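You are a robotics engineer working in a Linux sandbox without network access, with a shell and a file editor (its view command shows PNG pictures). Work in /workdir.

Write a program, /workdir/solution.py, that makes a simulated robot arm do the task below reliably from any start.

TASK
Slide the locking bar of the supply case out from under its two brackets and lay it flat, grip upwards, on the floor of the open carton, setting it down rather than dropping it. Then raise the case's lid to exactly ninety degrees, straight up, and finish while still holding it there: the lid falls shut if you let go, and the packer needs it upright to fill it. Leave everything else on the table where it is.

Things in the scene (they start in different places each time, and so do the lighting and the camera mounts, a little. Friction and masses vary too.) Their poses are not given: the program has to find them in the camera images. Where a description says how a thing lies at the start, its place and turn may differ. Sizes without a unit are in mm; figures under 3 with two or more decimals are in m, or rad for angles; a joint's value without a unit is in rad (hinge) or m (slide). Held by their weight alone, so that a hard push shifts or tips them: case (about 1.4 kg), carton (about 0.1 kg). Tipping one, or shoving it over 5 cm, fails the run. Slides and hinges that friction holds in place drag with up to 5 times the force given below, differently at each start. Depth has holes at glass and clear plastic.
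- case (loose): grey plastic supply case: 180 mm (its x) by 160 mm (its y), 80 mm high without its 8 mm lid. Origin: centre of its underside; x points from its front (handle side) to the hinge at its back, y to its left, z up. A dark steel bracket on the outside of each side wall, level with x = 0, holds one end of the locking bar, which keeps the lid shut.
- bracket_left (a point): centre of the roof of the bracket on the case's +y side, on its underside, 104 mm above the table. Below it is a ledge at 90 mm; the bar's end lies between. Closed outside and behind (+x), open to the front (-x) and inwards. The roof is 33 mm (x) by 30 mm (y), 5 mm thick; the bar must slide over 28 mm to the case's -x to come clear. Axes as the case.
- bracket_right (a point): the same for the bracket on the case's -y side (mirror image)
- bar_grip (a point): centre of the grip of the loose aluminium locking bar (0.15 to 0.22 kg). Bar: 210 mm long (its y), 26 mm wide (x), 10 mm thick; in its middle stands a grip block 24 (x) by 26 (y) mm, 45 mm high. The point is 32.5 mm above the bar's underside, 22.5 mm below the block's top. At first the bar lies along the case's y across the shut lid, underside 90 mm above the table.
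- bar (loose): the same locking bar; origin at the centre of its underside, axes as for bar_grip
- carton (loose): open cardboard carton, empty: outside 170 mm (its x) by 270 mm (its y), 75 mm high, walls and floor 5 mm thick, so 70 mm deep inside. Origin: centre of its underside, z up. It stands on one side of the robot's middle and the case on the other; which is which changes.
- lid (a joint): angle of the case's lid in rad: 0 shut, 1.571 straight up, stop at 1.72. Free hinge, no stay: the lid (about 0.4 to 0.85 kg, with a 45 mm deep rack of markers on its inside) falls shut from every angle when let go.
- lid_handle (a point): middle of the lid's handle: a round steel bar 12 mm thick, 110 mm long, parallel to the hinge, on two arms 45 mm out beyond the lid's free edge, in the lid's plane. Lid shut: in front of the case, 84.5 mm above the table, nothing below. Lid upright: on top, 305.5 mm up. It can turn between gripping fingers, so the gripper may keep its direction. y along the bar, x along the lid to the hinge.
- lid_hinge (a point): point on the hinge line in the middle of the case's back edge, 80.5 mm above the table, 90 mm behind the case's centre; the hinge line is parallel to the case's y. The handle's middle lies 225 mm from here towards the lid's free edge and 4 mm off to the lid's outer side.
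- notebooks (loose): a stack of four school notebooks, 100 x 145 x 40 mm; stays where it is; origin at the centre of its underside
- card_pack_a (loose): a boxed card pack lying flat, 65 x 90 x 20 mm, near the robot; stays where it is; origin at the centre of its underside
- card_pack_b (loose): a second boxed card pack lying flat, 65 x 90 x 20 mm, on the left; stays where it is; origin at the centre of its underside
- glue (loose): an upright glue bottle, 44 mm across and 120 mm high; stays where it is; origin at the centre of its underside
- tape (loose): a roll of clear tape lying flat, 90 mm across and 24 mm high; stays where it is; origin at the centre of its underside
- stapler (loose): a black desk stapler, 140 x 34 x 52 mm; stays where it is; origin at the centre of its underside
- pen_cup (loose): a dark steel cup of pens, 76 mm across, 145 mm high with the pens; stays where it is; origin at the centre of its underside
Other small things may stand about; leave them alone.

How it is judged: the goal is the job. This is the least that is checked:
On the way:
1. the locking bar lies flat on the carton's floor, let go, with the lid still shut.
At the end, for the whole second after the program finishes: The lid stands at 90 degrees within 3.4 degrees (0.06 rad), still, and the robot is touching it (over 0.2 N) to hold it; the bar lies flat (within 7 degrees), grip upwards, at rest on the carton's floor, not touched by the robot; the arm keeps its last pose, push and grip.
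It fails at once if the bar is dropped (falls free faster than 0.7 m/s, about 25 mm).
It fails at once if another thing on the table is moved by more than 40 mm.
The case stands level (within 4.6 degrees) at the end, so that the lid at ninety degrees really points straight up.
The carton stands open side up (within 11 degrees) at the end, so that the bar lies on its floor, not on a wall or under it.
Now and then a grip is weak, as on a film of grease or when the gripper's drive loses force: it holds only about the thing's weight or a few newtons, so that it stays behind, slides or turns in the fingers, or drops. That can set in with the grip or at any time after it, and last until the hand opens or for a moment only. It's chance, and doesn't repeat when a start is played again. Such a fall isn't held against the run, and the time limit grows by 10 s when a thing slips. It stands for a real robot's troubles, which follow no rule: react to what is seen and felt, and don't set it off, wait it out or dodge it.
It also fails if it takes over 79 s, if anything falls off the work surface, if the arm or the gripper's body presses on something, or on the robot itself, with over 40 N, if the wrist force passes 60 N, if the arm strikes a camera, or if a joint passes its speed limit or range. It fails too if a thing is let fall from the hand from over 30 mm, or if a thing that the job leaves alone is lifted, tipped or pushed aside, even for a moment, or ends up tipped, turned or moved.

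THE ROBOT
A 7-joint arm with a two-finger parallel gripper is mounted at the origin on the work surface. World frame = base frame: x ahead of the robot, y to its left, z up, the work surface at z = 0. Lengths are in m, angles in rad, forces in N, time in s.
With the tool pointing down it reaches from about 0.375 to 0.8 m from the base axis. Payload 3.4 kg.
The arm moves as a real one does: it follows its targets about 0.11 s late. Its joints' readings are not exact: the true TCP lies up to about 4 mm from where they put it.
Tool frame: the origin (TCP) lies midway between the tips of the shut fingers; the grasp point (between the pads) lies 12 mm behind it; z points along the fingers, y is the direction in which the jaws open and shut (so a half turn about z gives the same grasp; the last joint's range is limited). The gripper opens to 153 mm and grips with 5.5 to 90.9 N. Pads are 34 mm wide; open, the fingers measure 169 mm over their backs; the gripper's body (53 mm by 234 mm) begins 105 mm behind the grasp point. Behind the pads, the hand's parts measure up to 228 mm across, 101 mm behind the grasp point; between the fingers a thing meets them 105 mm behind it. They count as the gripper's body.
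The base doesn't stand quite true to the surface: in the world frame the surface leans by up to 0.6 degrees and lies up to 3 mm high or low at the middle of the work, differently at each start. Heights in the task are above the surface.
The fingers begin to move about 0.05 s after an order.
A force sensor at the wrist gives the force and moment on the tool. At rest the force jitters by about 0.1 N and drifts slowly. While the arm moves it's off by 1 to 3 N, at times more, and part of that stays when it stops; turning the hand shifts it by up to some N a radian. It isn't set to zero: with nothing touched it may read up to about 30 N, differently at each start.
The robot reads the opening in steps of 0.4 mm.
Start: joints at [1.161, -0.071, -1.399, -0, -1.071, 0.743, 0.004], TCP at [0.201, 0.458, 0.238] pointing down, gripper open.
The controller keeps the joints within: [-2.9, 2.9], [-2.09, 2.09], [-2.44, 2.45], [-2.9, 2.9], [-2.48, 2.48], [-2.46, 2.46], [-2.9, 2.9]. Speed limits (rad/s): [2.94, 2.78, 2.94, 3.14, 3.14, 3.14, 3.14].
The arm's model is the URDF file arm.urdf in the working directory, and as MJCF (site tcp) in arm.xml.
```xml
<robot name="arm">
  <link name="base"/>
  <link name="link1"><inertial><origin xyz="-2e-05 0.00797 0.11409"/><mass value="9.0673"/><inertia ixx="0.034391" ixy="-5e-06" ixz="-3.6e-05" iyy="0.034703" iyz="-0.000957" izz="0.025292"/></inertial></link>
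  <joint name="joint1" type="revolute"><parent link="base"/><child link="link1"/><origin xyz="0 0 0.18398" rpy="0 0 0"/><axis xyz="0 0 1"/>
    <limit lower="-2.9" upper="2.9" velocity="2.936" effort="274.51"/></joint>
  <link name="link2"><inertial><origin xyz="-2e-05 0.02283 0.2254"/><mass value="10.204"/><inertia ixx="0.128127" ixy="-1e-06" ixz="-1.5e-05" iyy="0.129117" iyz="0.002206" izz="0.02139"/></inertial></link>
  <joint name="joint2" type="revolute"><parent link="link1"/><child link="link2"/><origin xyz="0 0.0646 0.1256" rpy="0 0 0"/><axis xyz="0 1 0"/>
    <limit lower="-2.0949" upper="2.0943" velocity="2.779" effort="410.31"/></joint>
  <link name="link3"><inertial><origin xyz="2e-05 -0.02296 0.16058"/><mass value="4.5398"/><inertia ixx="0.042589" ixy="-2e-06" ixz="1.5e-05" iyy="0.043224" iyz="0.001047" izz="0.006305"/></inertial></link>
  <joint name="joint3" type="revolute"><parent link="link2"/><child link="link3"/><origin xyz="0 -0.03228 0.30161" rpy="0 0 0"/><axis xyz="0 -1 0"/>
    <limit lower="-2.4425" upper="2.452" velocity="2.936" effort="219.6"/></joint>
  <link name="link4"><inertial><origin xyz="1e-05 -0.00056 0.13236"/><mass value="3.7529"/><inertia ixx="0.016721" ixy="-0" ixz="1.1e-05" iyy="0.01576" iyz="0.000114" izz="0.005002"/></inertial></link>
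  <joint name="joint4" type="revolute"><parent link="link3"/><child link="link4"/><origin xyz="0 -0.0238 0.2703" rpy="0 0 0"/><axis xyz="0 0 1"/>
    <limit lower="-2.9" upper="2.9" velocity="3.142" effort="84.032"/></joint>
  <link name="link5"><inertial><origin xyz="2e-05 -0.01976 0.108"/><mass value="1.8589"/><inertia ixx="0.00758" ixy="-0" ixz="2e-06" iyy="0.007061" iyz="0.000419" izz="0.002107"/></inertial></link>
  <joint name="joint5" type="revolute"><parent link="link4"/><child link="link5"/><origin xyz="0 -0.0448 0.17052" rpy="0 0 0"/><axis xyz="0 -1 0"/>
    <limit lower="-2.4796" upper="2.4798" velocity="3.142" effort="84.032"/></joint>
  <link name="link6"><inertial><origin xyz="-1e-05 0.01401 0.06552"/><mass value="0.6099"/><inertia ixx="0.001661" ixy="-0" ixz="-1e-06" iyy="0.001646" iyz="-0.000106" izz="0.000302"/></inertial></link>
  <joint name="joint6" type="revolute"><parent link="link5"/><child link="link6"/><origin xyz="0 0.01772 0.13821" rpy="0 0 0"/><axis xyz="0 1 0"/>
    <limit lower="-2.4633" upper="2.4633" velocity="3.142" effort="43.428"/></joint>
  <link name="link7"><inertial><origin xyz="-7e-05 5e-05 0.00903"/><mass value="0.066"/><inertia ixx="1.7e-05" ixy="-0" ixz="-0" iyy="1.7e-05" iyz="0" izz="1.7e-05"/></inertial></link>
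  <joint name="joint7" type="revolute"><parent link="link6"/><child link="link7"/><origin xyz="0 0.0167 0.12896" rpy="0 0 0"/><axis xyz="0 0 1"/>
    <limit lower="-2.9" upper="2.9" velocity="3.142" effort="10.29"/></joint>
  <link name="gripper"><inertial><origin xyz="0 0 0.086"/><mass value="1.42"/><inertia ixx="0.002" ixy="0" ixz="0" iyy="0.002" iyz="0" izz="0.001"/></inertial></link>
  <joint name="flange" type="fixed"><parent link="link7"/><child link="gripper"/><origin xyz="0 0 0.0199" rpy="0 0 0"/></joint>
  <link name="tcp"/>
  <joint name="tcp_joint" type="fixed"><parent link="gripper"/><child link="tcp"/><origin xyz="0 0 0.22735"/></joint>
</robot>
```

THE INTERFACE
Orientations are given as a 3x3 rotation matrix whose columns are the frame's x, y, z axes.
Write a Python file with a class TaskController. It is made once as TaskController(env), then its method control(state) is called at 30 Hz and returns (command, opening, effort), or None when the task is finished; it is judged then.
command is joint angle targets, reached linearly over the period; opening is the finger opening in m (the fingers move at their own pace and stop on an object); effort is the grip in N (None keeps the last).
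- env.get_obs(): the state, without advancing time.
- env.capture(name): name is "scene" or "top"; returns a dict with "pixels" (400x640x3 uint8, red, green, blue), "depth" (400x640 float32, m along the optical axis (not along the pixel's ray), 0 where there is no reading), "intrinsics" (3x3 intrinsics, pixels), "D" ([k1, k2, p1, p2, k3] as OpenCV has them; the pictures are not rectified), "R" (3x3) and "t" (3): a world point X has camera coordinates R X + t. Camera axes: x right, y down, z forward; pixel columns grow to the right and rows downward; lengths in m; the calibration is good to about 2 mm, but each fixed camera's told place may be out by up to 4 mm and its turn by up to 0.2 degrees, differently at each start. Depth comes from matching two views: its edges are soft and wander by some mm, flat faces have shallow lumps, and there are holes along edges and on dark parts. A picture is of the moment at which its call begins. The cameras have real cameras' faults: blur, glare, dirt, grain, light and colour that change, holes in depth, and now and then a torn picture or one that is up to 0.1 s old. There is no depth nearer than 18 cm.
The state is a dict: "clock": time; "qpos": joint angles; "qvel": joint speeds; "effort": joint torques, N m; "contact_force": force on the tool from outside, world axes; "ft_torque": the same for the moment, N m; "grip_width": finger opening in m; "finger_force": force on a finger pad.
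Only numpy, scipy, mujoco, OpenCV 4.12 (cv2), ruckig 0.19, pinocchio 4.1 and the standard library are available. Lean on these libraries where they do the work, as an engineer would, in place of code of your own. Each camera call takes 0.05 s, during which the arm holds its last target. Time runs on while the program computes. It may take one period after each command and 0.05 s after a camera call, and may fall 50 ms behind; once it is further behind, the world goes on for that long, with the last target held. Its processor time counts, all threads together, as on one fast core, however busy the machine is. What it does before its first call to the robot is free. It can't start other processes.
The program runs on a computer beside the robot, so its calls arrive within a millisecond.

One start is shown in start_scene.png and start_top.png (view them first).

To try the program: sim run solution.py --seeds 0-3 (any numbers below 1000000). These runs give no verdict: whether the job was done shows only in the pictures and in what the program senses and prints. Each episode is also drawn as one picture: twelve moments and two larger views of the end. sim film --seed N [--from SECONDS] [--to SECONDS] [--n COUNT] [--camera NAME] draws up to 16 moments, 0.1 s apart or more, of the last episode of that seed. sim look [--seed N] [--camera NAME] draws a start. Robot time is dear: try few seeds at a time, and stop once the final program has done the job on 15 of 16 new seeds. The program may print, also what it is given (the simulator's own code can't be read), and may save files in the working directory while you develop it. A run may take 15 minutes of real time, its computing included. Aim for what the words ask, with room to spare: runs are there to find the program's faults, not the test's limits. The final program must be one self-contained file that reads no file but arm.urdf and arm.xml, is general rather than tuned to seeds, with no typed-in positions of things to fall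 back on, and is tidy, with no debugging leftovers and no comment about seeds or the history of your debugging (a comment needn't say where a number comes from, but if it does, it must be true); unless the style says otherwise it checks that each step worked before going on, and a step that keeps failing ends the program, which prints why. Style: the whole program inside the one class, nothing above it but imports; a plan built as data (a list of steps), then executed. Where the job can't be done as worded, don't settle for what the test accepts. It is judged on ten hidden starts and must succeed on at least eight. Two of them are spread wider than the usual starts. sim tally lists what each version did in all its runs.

```bash
cd /workdir; ls -la; cat arm.xml; sim --help; nproc
```

View /workdir/start_scene.png

View /workdir/start_top.png

```text
total 688
drwxr-xr-x  3 agent agent   4096 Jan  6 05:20 .
drwxr-xr-x 23 root  root    4096 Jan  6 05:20 ..
-rw-r--r--  1 agent agent   3488 Jan  1  1970 arm.urdf
-rw-r--r--  1 agent agent   2423 Jan  1  1970 arm.xml
drwxr-xr-x  2 agent agent   4096 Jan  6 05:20 pics
-rw-r--r--  1 agent agent 341809 Jan  1  1970 start_scene.png
-rw-r--r--  1 agent agent 338373 Jan  1  1970 start_top.png
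<mujoco model="arm">
  <compiler angle="radian" eulerseq="XYZ"/>
  <worldbody>
    <body name="link1" pos="0 0 0.18398" euler="0 0 0">
      <joint name="joint1" axis="0 0 1" range="-2.9 2.9" armature="11.5"/>
      <inertial pos="-2e-05 0.00797 0.11409" mass="9.0673" fullinertia="0.034391 0.034703 0.025292 -5e-06 -3.6e-05 -0.000957"/>
      <body name="link2" pos="0 0.0646 0.1256" euler="0 0 0">
        <joint name="joint2" axis="0 1 0" range="-2.0949 2.0943" armature="19.7"/>
        <inertial pos="-2e-05 0.02283 0.2254" mass="10.204" fullinertia="0.128127 0.129117 0.02139 -1e-06 -1.5e-05 0.002206"/>
        <body name="link3" pos="0 -0.03228 0.30161" euler="0 0 0">
          <joint name="joint3" axis="0 -1 0" range="-2.4425 2.452" armature="10.8"/>
          <inertial pos="2e-05 -0.02296 0.16058" mass="4.5398" fullinertia="0.042589 0.043224 0.006305 -2e-06 1.5e-05 0.001047"/>
          <body name="link4" pos="0 -0.0238 0.2703" euler="0 0 0">
            <joint name="joint4" axis="0 0 1" range="-2.9 2.9" armature="1.33"/>
            <inertial pos="1e-05 -0.00056 0.13236" mass="3.7529" fullinertia="0.016721 0.01576 0.005002 -0 1.1e-05 0.000114"/>
            <body name="link5" pos="0 -0.0448 0.17052" euler="0 0 0">
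              <joint name="joint5" axis="0 -1 0" range="-2.4796 2.4798" armature="0.683"/>
              <inertial pos="2e-05 -0.01976 0.108" mass="1.8589" fullinertia="0.00758 0.007061 0.002107 -0 2e-06 0.000419"/>
              <body name="link6" pos="0 0.01772 0.13821" euler="0 0 0">
                <joint name="joint6" axis="0 1 0" range="-2.4633 2.4633" armature="0.244"/>
                <inertial pos="-1e-05 0.01401 0.06552" mass="0.6099" fullinertia="0.001661 0.001646 0.000302 -0 -1e-06 -0.000106"/>
                <body name="link7" pos="0 0.0167 0.12896" euler="0 0 0">
                  <joint name="joint7" axis="0 0 1" range="-2.9 2.9" armature="0.0309"/>
                  <inertial pos="-7e-05 5e-05 0.00903" mass="0.066" fullinertia="1.7e-05 1.7e-05 1.7e-05 -0 -0 0"/>
                  <body name="gripper" pos="0 0 0.0199" euler="0 0 0">
                    <inertial pos="0 0 0.086" mass="1.42" diaginertia="0.002 0.002 0.001"/>
                    <site name="tcp" pos="0 0 0.22735"/>
                  </body>
                </body>
              </body>
            </body>
          </body>
        </body>
      </body>
    </body>
  </worldbody>
</mujoco>usage: sim [-h] {run,look,film,tally} ...

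positional arguments:
  {run,look,film,tally}

options:
  -h, --help            show this help message and exit
4
```

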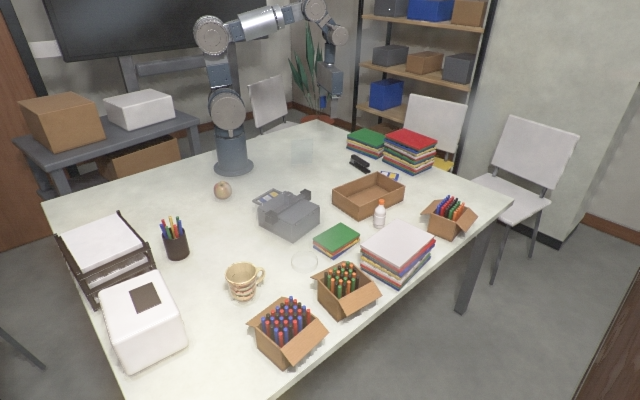

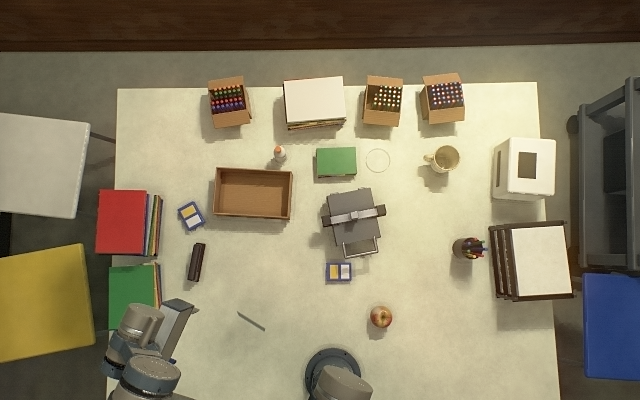

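```bash
cd /workdir; for c in run look film tally; do sim $c -h; done; ls pics; python3 -c "import matplotlib; print(1)"; python3 -V
```

```text
usage: sim run [-h] [--seeds SEEDS] [--film] program

positional arguments:
  program

options:
  -h, --help     show this help message and exit
  --seeds SEEDS
  --film
usage: sim look [-h] [--seed SEED] [--camera CAMERA]

options:
  -h, --help       show this help message and exit
  --seed SEED
  --camera CAMERA
usage: sim film [-h] [--seed SEED] [--from START] [--to STOP] [--n N]
                [--camera CAMERA]

options:
  -h, --help       show this help message and exit
  --seed SEED
  --from START
  --to STOP
  --n N
  --camera CAMERA
usage: sim tally [-h] [program]

positional arguments:
  program

options:
  -h, --help  show this help message and exit
Python 3.13.15
Traceback (most recent call last):
  File "<string>", line 1, in <module>
    import matplotlib; print(1)
    ^^^^^^^^^^^^^^^^^
ModuleNotFoundError: No module named 'matplotlib'
```

```bash
cd /workdir; mkdir -p data; cat > grab.py <<'E'
import numpy as np, pickle, os, time
class TaskController:
    def __init__(s, env):
        s.env=env
    def control(s, st):
        d={'st':st,'top':[s.env.capture('top') for _ in range(5)],'scene':[s.env.capture('scene') for _ in range(5)]}
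        n=len(os.listdir('data'))
        pickle.dump(d,open(f'data/g{time.time():.2f}.pkl','wb'))
        print(st); print({k:v for k,v in d['top'][0].items() if k not in('pixels','depth')}); print({k:v for k,v in d['scene'][0].items() if k not in('pixels','depth')})
        return None
E
sim run grab.py --seeds 0-0; ls data pics
```

```text
seed 0: ran (1.8 s)
  peaks (forces smoothed over 0.04 s; joint_speed as a share of its limit): {'wrist_N': 0.05, 'joint_speed': 0.0}
  printed:
    {'clock': 0.0, 'qpos': array([ 1.16068045e+00, -7.04895889e-02, -1.39857822e+00,  8.79375293e-05,
           -1.07123946e+00,  7.42727540e-01,  3.73840617e-03]), 'qvel': array([-2.15878310e-03, -8.82103093e-04, -1.77649420e-03, -1.86691135e-05,
            1.76189914e-03,  3.76437574e-03,  2.45393205e-04]), 'effort': array([-8.67328296e-02, -3.73000257e+01,  4.32711366e+01, -1.79295674e+00,
            3.19303322e+00,  5.14307551e-02,  3.54630231e-02]), 'contact_force': array([  6.61748181,  12.81708025, -21.47487807]), 'ft_torque': array([ 0.5697513 , -0.07067981,  0.13091292]), 'finger_force': 0.0, 'grip_width': 0.15288}
    {'intrinsics': array([[405.6,   0. , 321.8],
           [  0. , 405.6, 213.4],
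           [  0. ,   0. ,   1. ]]), 'D': array([0.028, 0.   , 0.   , 0.   , 0.   ]), 'R': array([[-0.00591755, -0.99997415, -0.00408414],
           [-0.99367573,  0.00633816, -0.11210877],
           [ 0.11213176,  0.0033949 , -0.99368755]]), 't': array([0.02042573, 0.60696431, 1.41822624])}
    {'intrinsics': array([[361.63333333,   0.        , 319.85      ],
           [  0.        , 361.21666667, 198.54166667],
           [  0.        ,   0.        ,   1.        ]]), 'D': array([-0.05389,  0.05909, -0.00084,  0.00067, -0.01916]), 'R': array([[ 0.67417185,  0.73854842,  0.00620827],
           [ 0.40681532, -0.36431279, -0.8377216 ],
           [-0.61643622,  0.56729394, -0.54606224]]), 't': array([-0.42121816, -0.14909399,  1.84416064])}
1 run
data:
g1799212905.31.pkl

pics:
```

```bash
cd /workdir; sim run grab.py --seeds 1-11 | grep -c ran; ls data pics; cat > v.py <<'E'
import pickle,glob,cv2,numpy as np
fs=sorted(glob.glob('data/g*.pkl'))
D=[pickle.load(open(f,'rb')) for f in fs]
T=[d['top'][0]['pixels'][60:340,120:520,::-1] for d in D]
cv2.imwrite('pics/tops.png',np.vstack([np.hstack(T[i:i+4]) for i in range(0,12,4)]))
E
python3 v.py
```

View /workdir/pics/tops.png

```text
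11
data:
g1799212905.31.pkl
g1799212928.16.pkl
g1799212928.34.pkl
g1799212929.19.pkl
g1799212942.46.pkl
g1799212942.64.pkl
g1799212943.33.pkl
g1799212943.56.pkl
g1799212954.35.pkl
g1799212955.00.pkl
g1799212955.67.pkl

pics:
Traceback (most recent call last):
  File "/workdir/v.py", line 5, in <module>
    cv2.imwrite('pics/tops.png',np.vstack([np.hstack(T[i:i+4]) for i in range(0,12,4)]))
                                ~~~~~~~~~^^^^^^^^^^^^^^^^^^^^^^^^^^^^^^^^^^^^^^^^^^^^^^
ValueError: all the input array dimensions except for the concatenation axis must match exactly, but along dimension 1, the array at index 0 has size 1600 and the array at index 2 has size 1200
```

```text
The path /workdir/pics/tops.png does not exist. Please provide a valid path.
```

```bash
cd /workdir; sed -i 's/^cv2.imwrite/T.append(T[0]*0)\ncv2.imwrite/' v.py; python3 v.py
cat > v2.py <<'E'
import pickle,glob,cv2,numpy as np,sys
fs=sorted(glob.glob('data/g*.pkl'))
def cloud(c,dep=None):
    dep=c['depth'] if dep is None else dep
    u,v=np.meshgrid(np.arange(640),np.arange(400))
    n=cv2.undistortPoints(np.stack([u,v],-1).reshape(-1,1,2).astype(np.float32),c['intrinsics'],c['D']).reshape(400,640,2)
    P=np.dstack([n,np.ones((400,640))])*dep[...,None]
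    return (P-c['t'])@c['R']
if __name__=='__main__':
    d=pickle.load(open(fs[int(sys.argv[1])],'rb'))
    rows=[]
    for cam,sl in(('top',np.s_[140:290,200:420]),('scene',np.s_[140:290,220:440])):
        c=d[cam][0]
        ds=np.array([x['depth'] for x in d[cam]]); m=ds.sum(0)/np.maximum((ds>0).sum(0),1)
        r=[np.mean([x['pixels'] for x in d[cam]],0).astype(np.uint8)[...,::-1][sl]]
        for dep in(c['depth'],m):
            z=cloud(c,dep)[...,2]
            im=cv2.applyColorMap(np.clip((z+.01)/.16*255,0,255).astype(np.uint8),cv2.COLORMAP_TURBO); im[dep==0]=0
            r.append(im[sl])
        rows.append(np.hstack(r))
    cv2.imwrite('pics/d.png',cv2.resize(np.vstack(rows),None,fx=3,fy=3,interpolation=cv2.INTER_NEAREST))
E
python3 v2.py 0
```

View /workdir/pics/tops.png

View /workdir/pics/d.png

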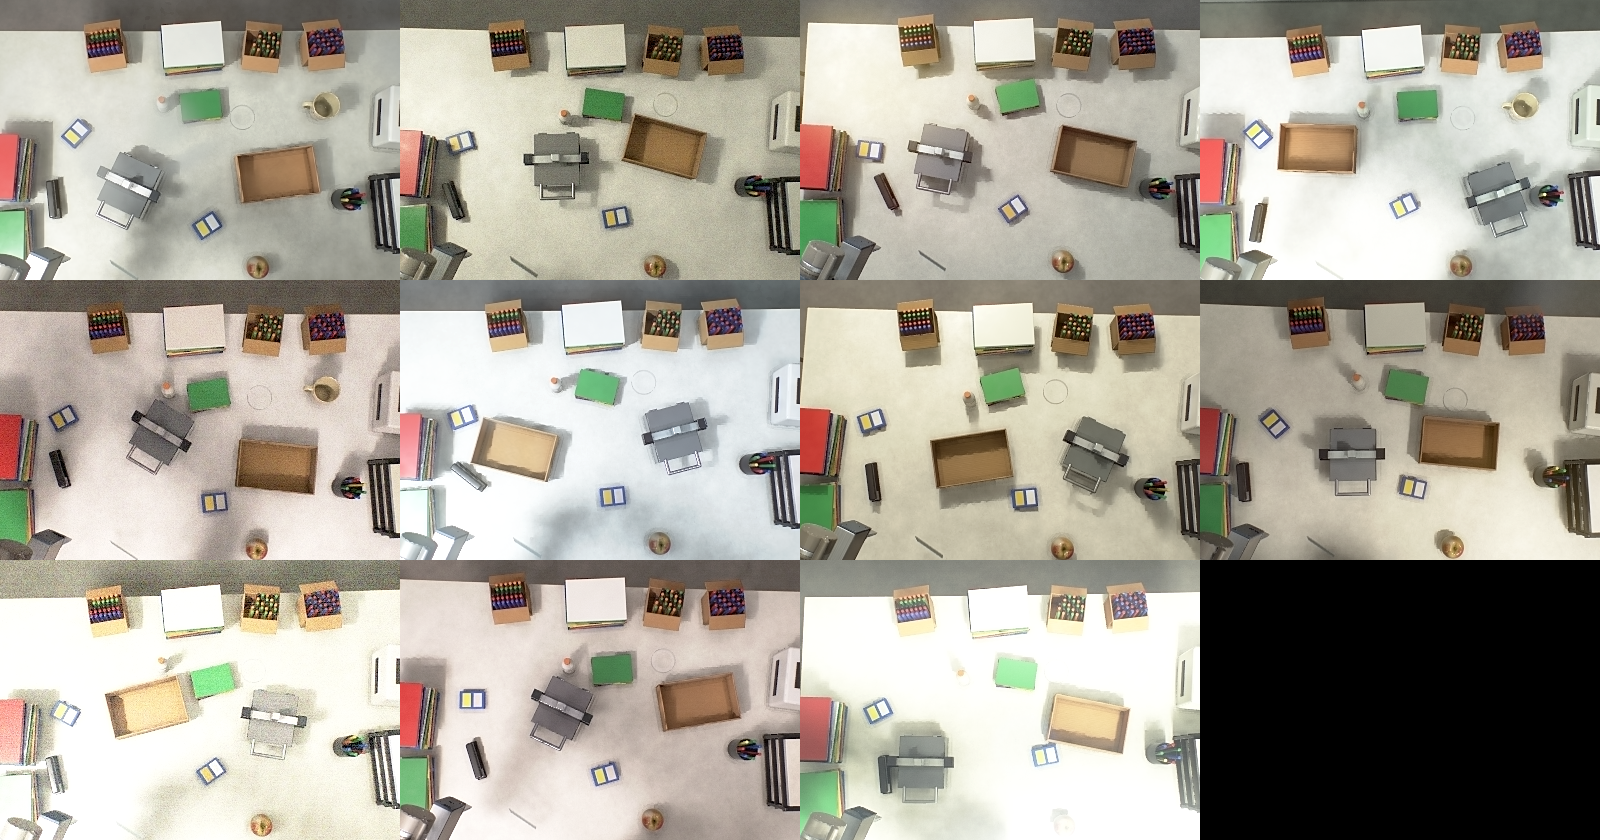

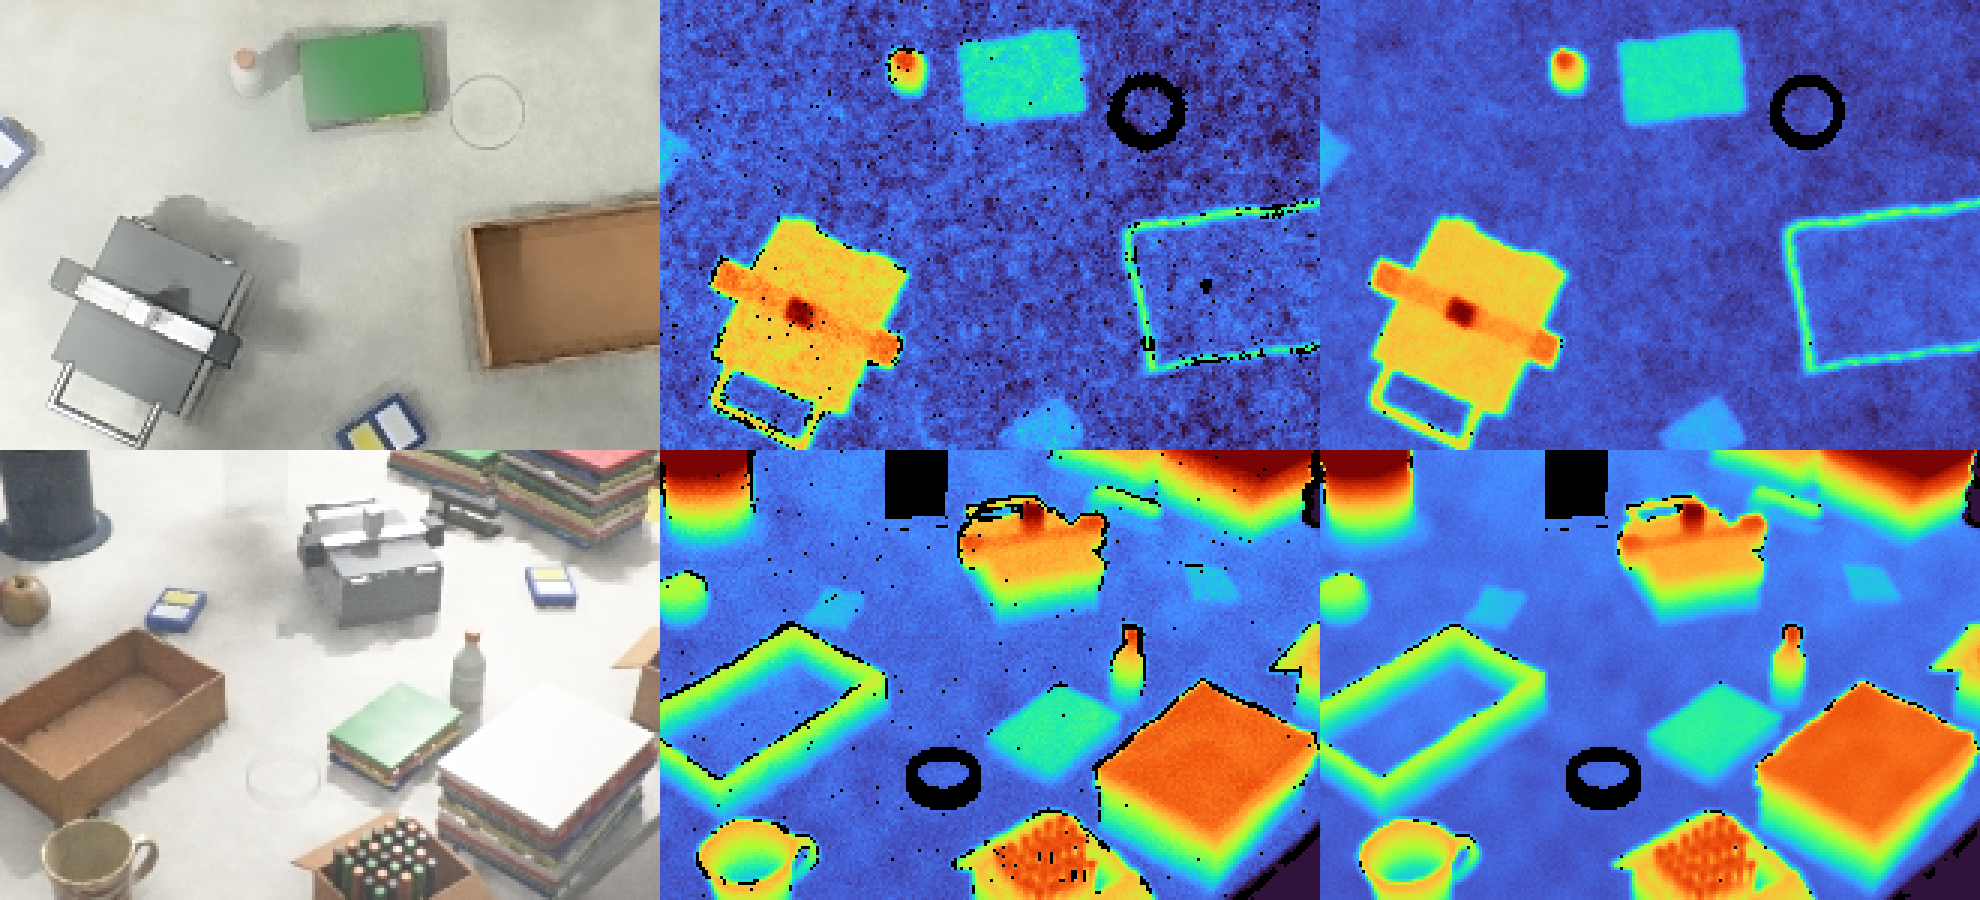

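```bash
cd /workdir; cat > p1.py <<'E'
import pickle,glob,cv2,numpy as np,time
from scipy.optimize import least_squares
from scipy.spatial.transform import Rotation as Rot
from v2 import cloud,fs
CASE=np.array([[-90,90,-80,80,0,88],[-15,18,80,111,80,109],[-15,18,-111,-80,80,109],[-141,-129,-55,55,79,90],[-135,-90,45,55,80,89],[-135,-90,-55,-45,80,89],[-13,13,-105,105,90,100],[-12,12,-13,13,100,145]])/1e3
CART=np.array([[-85,85,-135,135,0,5],[-85,-80,-135,135,0,75],[80,85,-135,135,0,75],[-85,85,-135,-130,0,75],[-85,85,130,135,0,75]])/1e3
def fuse(fr):
    ds=np.array([x['depth'] for x in fr]); return ds.sum(0)/np.maximum((ds>0).sum(0),1)
def plane(P):
    P=P[(P[:,0]>.15)&(P[:,0]<.85)&(abs(P[:,1])<.5)&(abs(P[:,2])<.03)][::3]
    A=np.c_[P[:,:2],np.ones(len(P))];k=np.ones(len(P),bool)
    for tol in(.012,.006,.004,.004):
        c=np.linalg.lstsq(A[k],P[k,2],rcond=None)[0];k=abs(A@c-P[:,2])<tol
    return c
def cast(B,o,d):
    inv=1/d
    t=np.full(len(d),9.)
    for b in B:
        a=(b[::2]-o)*inv;c=(b[1::2]-o)*inv
        n=np.minimum(a,c).max(1);f=np.maximum(a,c).min(1)
        t=np.where(n<f,np.minimum(t,n),t)
    return t
cell=.004
def tmpl(B,yaw,r=45):
    g=np.arange(-r,r+1)*cell;X,Y=np.meshgrid(g,g,indexing='ij');c,s=np.cos(yaw),np.sin(yaw);x=c*X+s*Y;y=-s*X+c*Y
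    H=np.zeros_like(X);M=np.zeros_like(X)
    for b in B:
        dd=np.maximum(np.maximum(b[0]-x,x-b[1]),np.maximum(b[2]-y,y-b[3]))
        H=np.maximum(H,(dd<.002)*b[5]);M=np.maximum(M,dd<.016)
    return cv2.GaussianBlur(H.astype('f4'),(0,0),1),M.astype('f4')
if __name__=='__main__':
  acc={'top':[],'scene':[]}
  for f in fs:
    d=pickle.load(open(f,'rb'));V={}
    for cam in('top','scene'):
        c=d[cam][0];dep=fuse(d[cam]);P=cloud(c,dep);pl=plane(P[dep>0]);rays=cloud(c,np.ones((400,640)));o=-c['t']@c['R'];rays-=o
        n=np.array([-pl[0],-pl[1],1]);n/=np.linalg.norm(n);Rt=Rot.align_vectors([n],[[0,0,1]])[0].as_matrix()
        V[cam]=((o-[0,0,pl[2]])@Rt,rays@Rt,dep,pl)
    print('plane',*[np.round([v[3][0]*57.3,v[3][1]*57.3,(v[3][2]+.55*v[3][0])*1e3],2) for v in V.values()])
    o,r,dep,_=V['top'];P=(o+r*dep[...,None])[dep>0]
    H=np.zeros((250,350),'f4');ij=np.round((P[:,:2]-[0.05,-.7])/cell).astype(int);k=(ij>=0).all(1)&(ij<H.shape).all(1)
    np.maximum.at(H,tuple(ij[k].T),P[k,2]);H=cv2.GaussianBlur(np.minimum(H,.16),(0,0),1)
    for name,B,span in(('case',CASE,360),('cart',CART,180)):
        t0=time.time();best=[]
        for yaw in np.radians(np.arange(-span/2,span/2,5)):
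            T,M=tmpl(B,yaw);S=cv2.matchTemplate(H,T,cv2.TM_SQDIFF,mask=M)/(M*T*T).sum();i,j=np.unravel_index(S.argmin(),S.shape);best.append((S[i,j],.05+(i+45)*cell,-.7+(j+45)*cell,yaw))
        b=min(best);t1=time.time();out=[]
        for cam in V:
            o,r,dep,_=V[cam];G=o+r*((.05-o[2])/r[...,2])[...,None];k=(np.hypot(G[...,0]-b[1],G[...,1]-b[2])<.2)&(r[...,2]<0);ii,jj=np.where(k);sl=np.s_[ii.min():ii.max(),jj.min():jj.max()]
            rr=cv2.resize(r[sl],None,fx=2,fy=2);dd=dep[sl];tt=-o[2]/rr[...,2].ravel()
            def res(p):
                R=Rot.from_euler('z',p[2]).as_matrix();t=np.minimum(cast(B,(o-[p[0],p[1],0])@R,rr.reshape(-1,3)@R),tt).reshape(rr.shape[:2])
                t=cv2.GaussianBlur(cv2.resize(t,dd.shape[::-1],interpolation=cv2.INTER_AREA),(0,0),.8);return (t-dd)[dd>0]
            def jac(p): return np.array([(res(p+e)-res(p-e))/2/e.sum() for e in np.diag([.0015,.0015,.015])]).T
            s=least_squares(res,b[1:],jac,loss='soft_l1',f_scale=.008,max_nfev=8,x_scale=[1,1,10]);out.append(s.x)
            if name=='case':
                R=Rot.from_euler('z',s.x[2]).as_matrix();Q=((o+r*dep[...,None])[dep>0]-[s.x[0],s.x[1],0])@R;acc[cam].append(Q[(abs(Q[:,:2])<.16).all(1)])
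        print(name,round(b[0],3),np.round(np.array(b[1:])*[1e3,1e3,57.3]),np.round(out[0]*[1e3,1e3,57.3],1),np.round((out[1]-out[0])*[1e3,1e3,57.3],1),round(t1-t0,2))
  Q=np.vstack(acc['top']);ij=((Q[:,:2]+.16)/.002).astype(int);S=np.zeros((160,160));N=S.copy();np.add.at(S,tuple(ij.T),Q[:,2]);np.add.at(N,tuple(ij.T),1)
  im=cv2.applyColorMap(np.clip(S/np.maximum(N,1)/.15*255,0,255).astype('u1'),cv2.COLORMAP_TURBO);im=cv2.resize(im,None,fx=5,fy=5,interpolation=0)
  for b in CASE: cv2.rectangle(im,tuple(((b[[2,0]]+.16)*2500).astype(int).tolist()),tuple(((b[[3,1]]+.16)*2500).astype(int).tolist()),(255,255,255))
  Q=np.vstack(acc['scene']+acc['top']);im2=np.zeros((800,800,3),'u1')
  for ax,off in((0,390),(1,790)):
    im2[np.clip(off-(Q[:,2]*2500).astype(int),0,799),((Q[:,ax]+.16)*2500).astype(int)]=255
  cv2.imwrite('pics/avg.png',np.hstack([im,im2]))
E
python3 p1.py; sim look --seed 0 --camera side
```

View /workdir/pics/avg.png

```text
plane [0.   0.35 3.71] [-0.28  0.44 10.09]
case 0.03 [494. 268. -25.] [496.2 266.3 -24.4] [-4.6 -2.2  0.8] 0.63
cart 0.216 [ 530. -244.   10.] [ 530.9 -243.8    7.3] [-4.9 -3.   0.7] 0.22
plane [0.28 0.37 0.16] [ 0.09  0.6  -2.4 ]
case 0.034 [582. 176.   0.] [582.1 176.7   2.6] [-7.1  3.2 -1. ] 0.52
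cart 0.135 [ 638. -204.  -15.] [ 638.6 -204.   -14.4] [-8.2  2.2  0. ] 0.22
plane [ 0.61  0.01 -1.88] [ 0.61  0.11 -6.38]
case 0.027 [582. 260. -10.] [581.8 257.8  -9.3] [-1.4  4.2 -0.4] 0.46
cart 0.148 [ 586. -284.  -10.] [ 584.  -282.3  -11.5] [-2.2  4.1  0.3] 0.25
plane [-0.5   0.25 -3.3 ] [-0.49  0.08 -0.1 ]
case 0.038 [ 454. -296.   20.] [ 454.6 -294.    18. ] [ 6.5 -8.9 -0.8] 0.6
cart 0.187 [630. 336.  -5.] [629.6 334.   -2.9] [ 5.8 -9.2  0.5] 0.26
plane [-0.4  -0.11  2.7 ] [-0.42  0.04  2.04]
case 0.031 [610. 156. -30.] [609.3 154.7 -30.3] [1.3 4.  0.6] 0.59
cart 0.167 [ 494. -248.   -5.] [ 494.6 -248.2   -5.5] [0.7 1.6 0.2] 0.25
plane [-0.    0.56  0.2 ] [-0.16  0.41  1.65]
case 0.033 [ 594. -228.   15.] [ 593.  -228.3   14.6] [ 5.2 -6.4 -1.2] 0.55
cart 0.144 [542. 328. -15.] [542.  328.1 -14.8] [ 0.8 -4.8 -0.1] 0.31
plane [ 0.35  0.43 -2.26] [0.15 0.52 5.72]
case 0.036 [ 554. -280.  -20.] [ 554.4 -278.9  -22.6] [ 2.1  1.6 -1.3] 0.6
cart 0.175 [510. 148.  10.] [510.5 145.6  10.2] [ 3.3  1.2 -0. ] 0.26
plane [-0.2  -0.07  2.74] [-0.17 -0.22 -4.69]
case 0.03 [522. 180.   0.] [521.3 180.5   1.1] [ 7.2 -2.1  0.1] 0.55
cart 0.142 [ 574. -192.   -5.] [ 573.3 -192.1   -4.2] [6.3 0.6 0.6] 0.27
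plane [-0.33 -0.16  1.97] [-0.29  0.01  2.38]
case 0.033 [ 586. -224.  -10.] [ 586.  -223.8  -10.9] [-3.7 -1.4  0.4] 0.52
cart 0.14 [642. 224.  15.] [639.9 222.1  13.6] [-4.7 -0.1  0.1] 0.25
plane [-0.4   0.34  1.01] [-0.28  0.23  1.27]
case 0.031 [598. 156. -25.] [596.1 155.4 -23.3] [5.6 0.4 0.4] 0.52
cart 0.167 [ 634. -332.   10.] [ 633.5 -331.3   10.5] [3.1 1.4 0.2] 0.25
plane [ 0.09 -0.25 -2.21] [ 0.06 -0.2  -3.38]
case 0.085 [ 430.  320. -180.] [ 432.   320.1 -181.1] [-0.9 -1.1 -1.7] 0.51
cart 0.156 [ 562. -272.  -10.] [ 561.2 -268.8  -11.8] [ 1.  -1.8  0.3] 0.24
refused: cameras: scene, top
```

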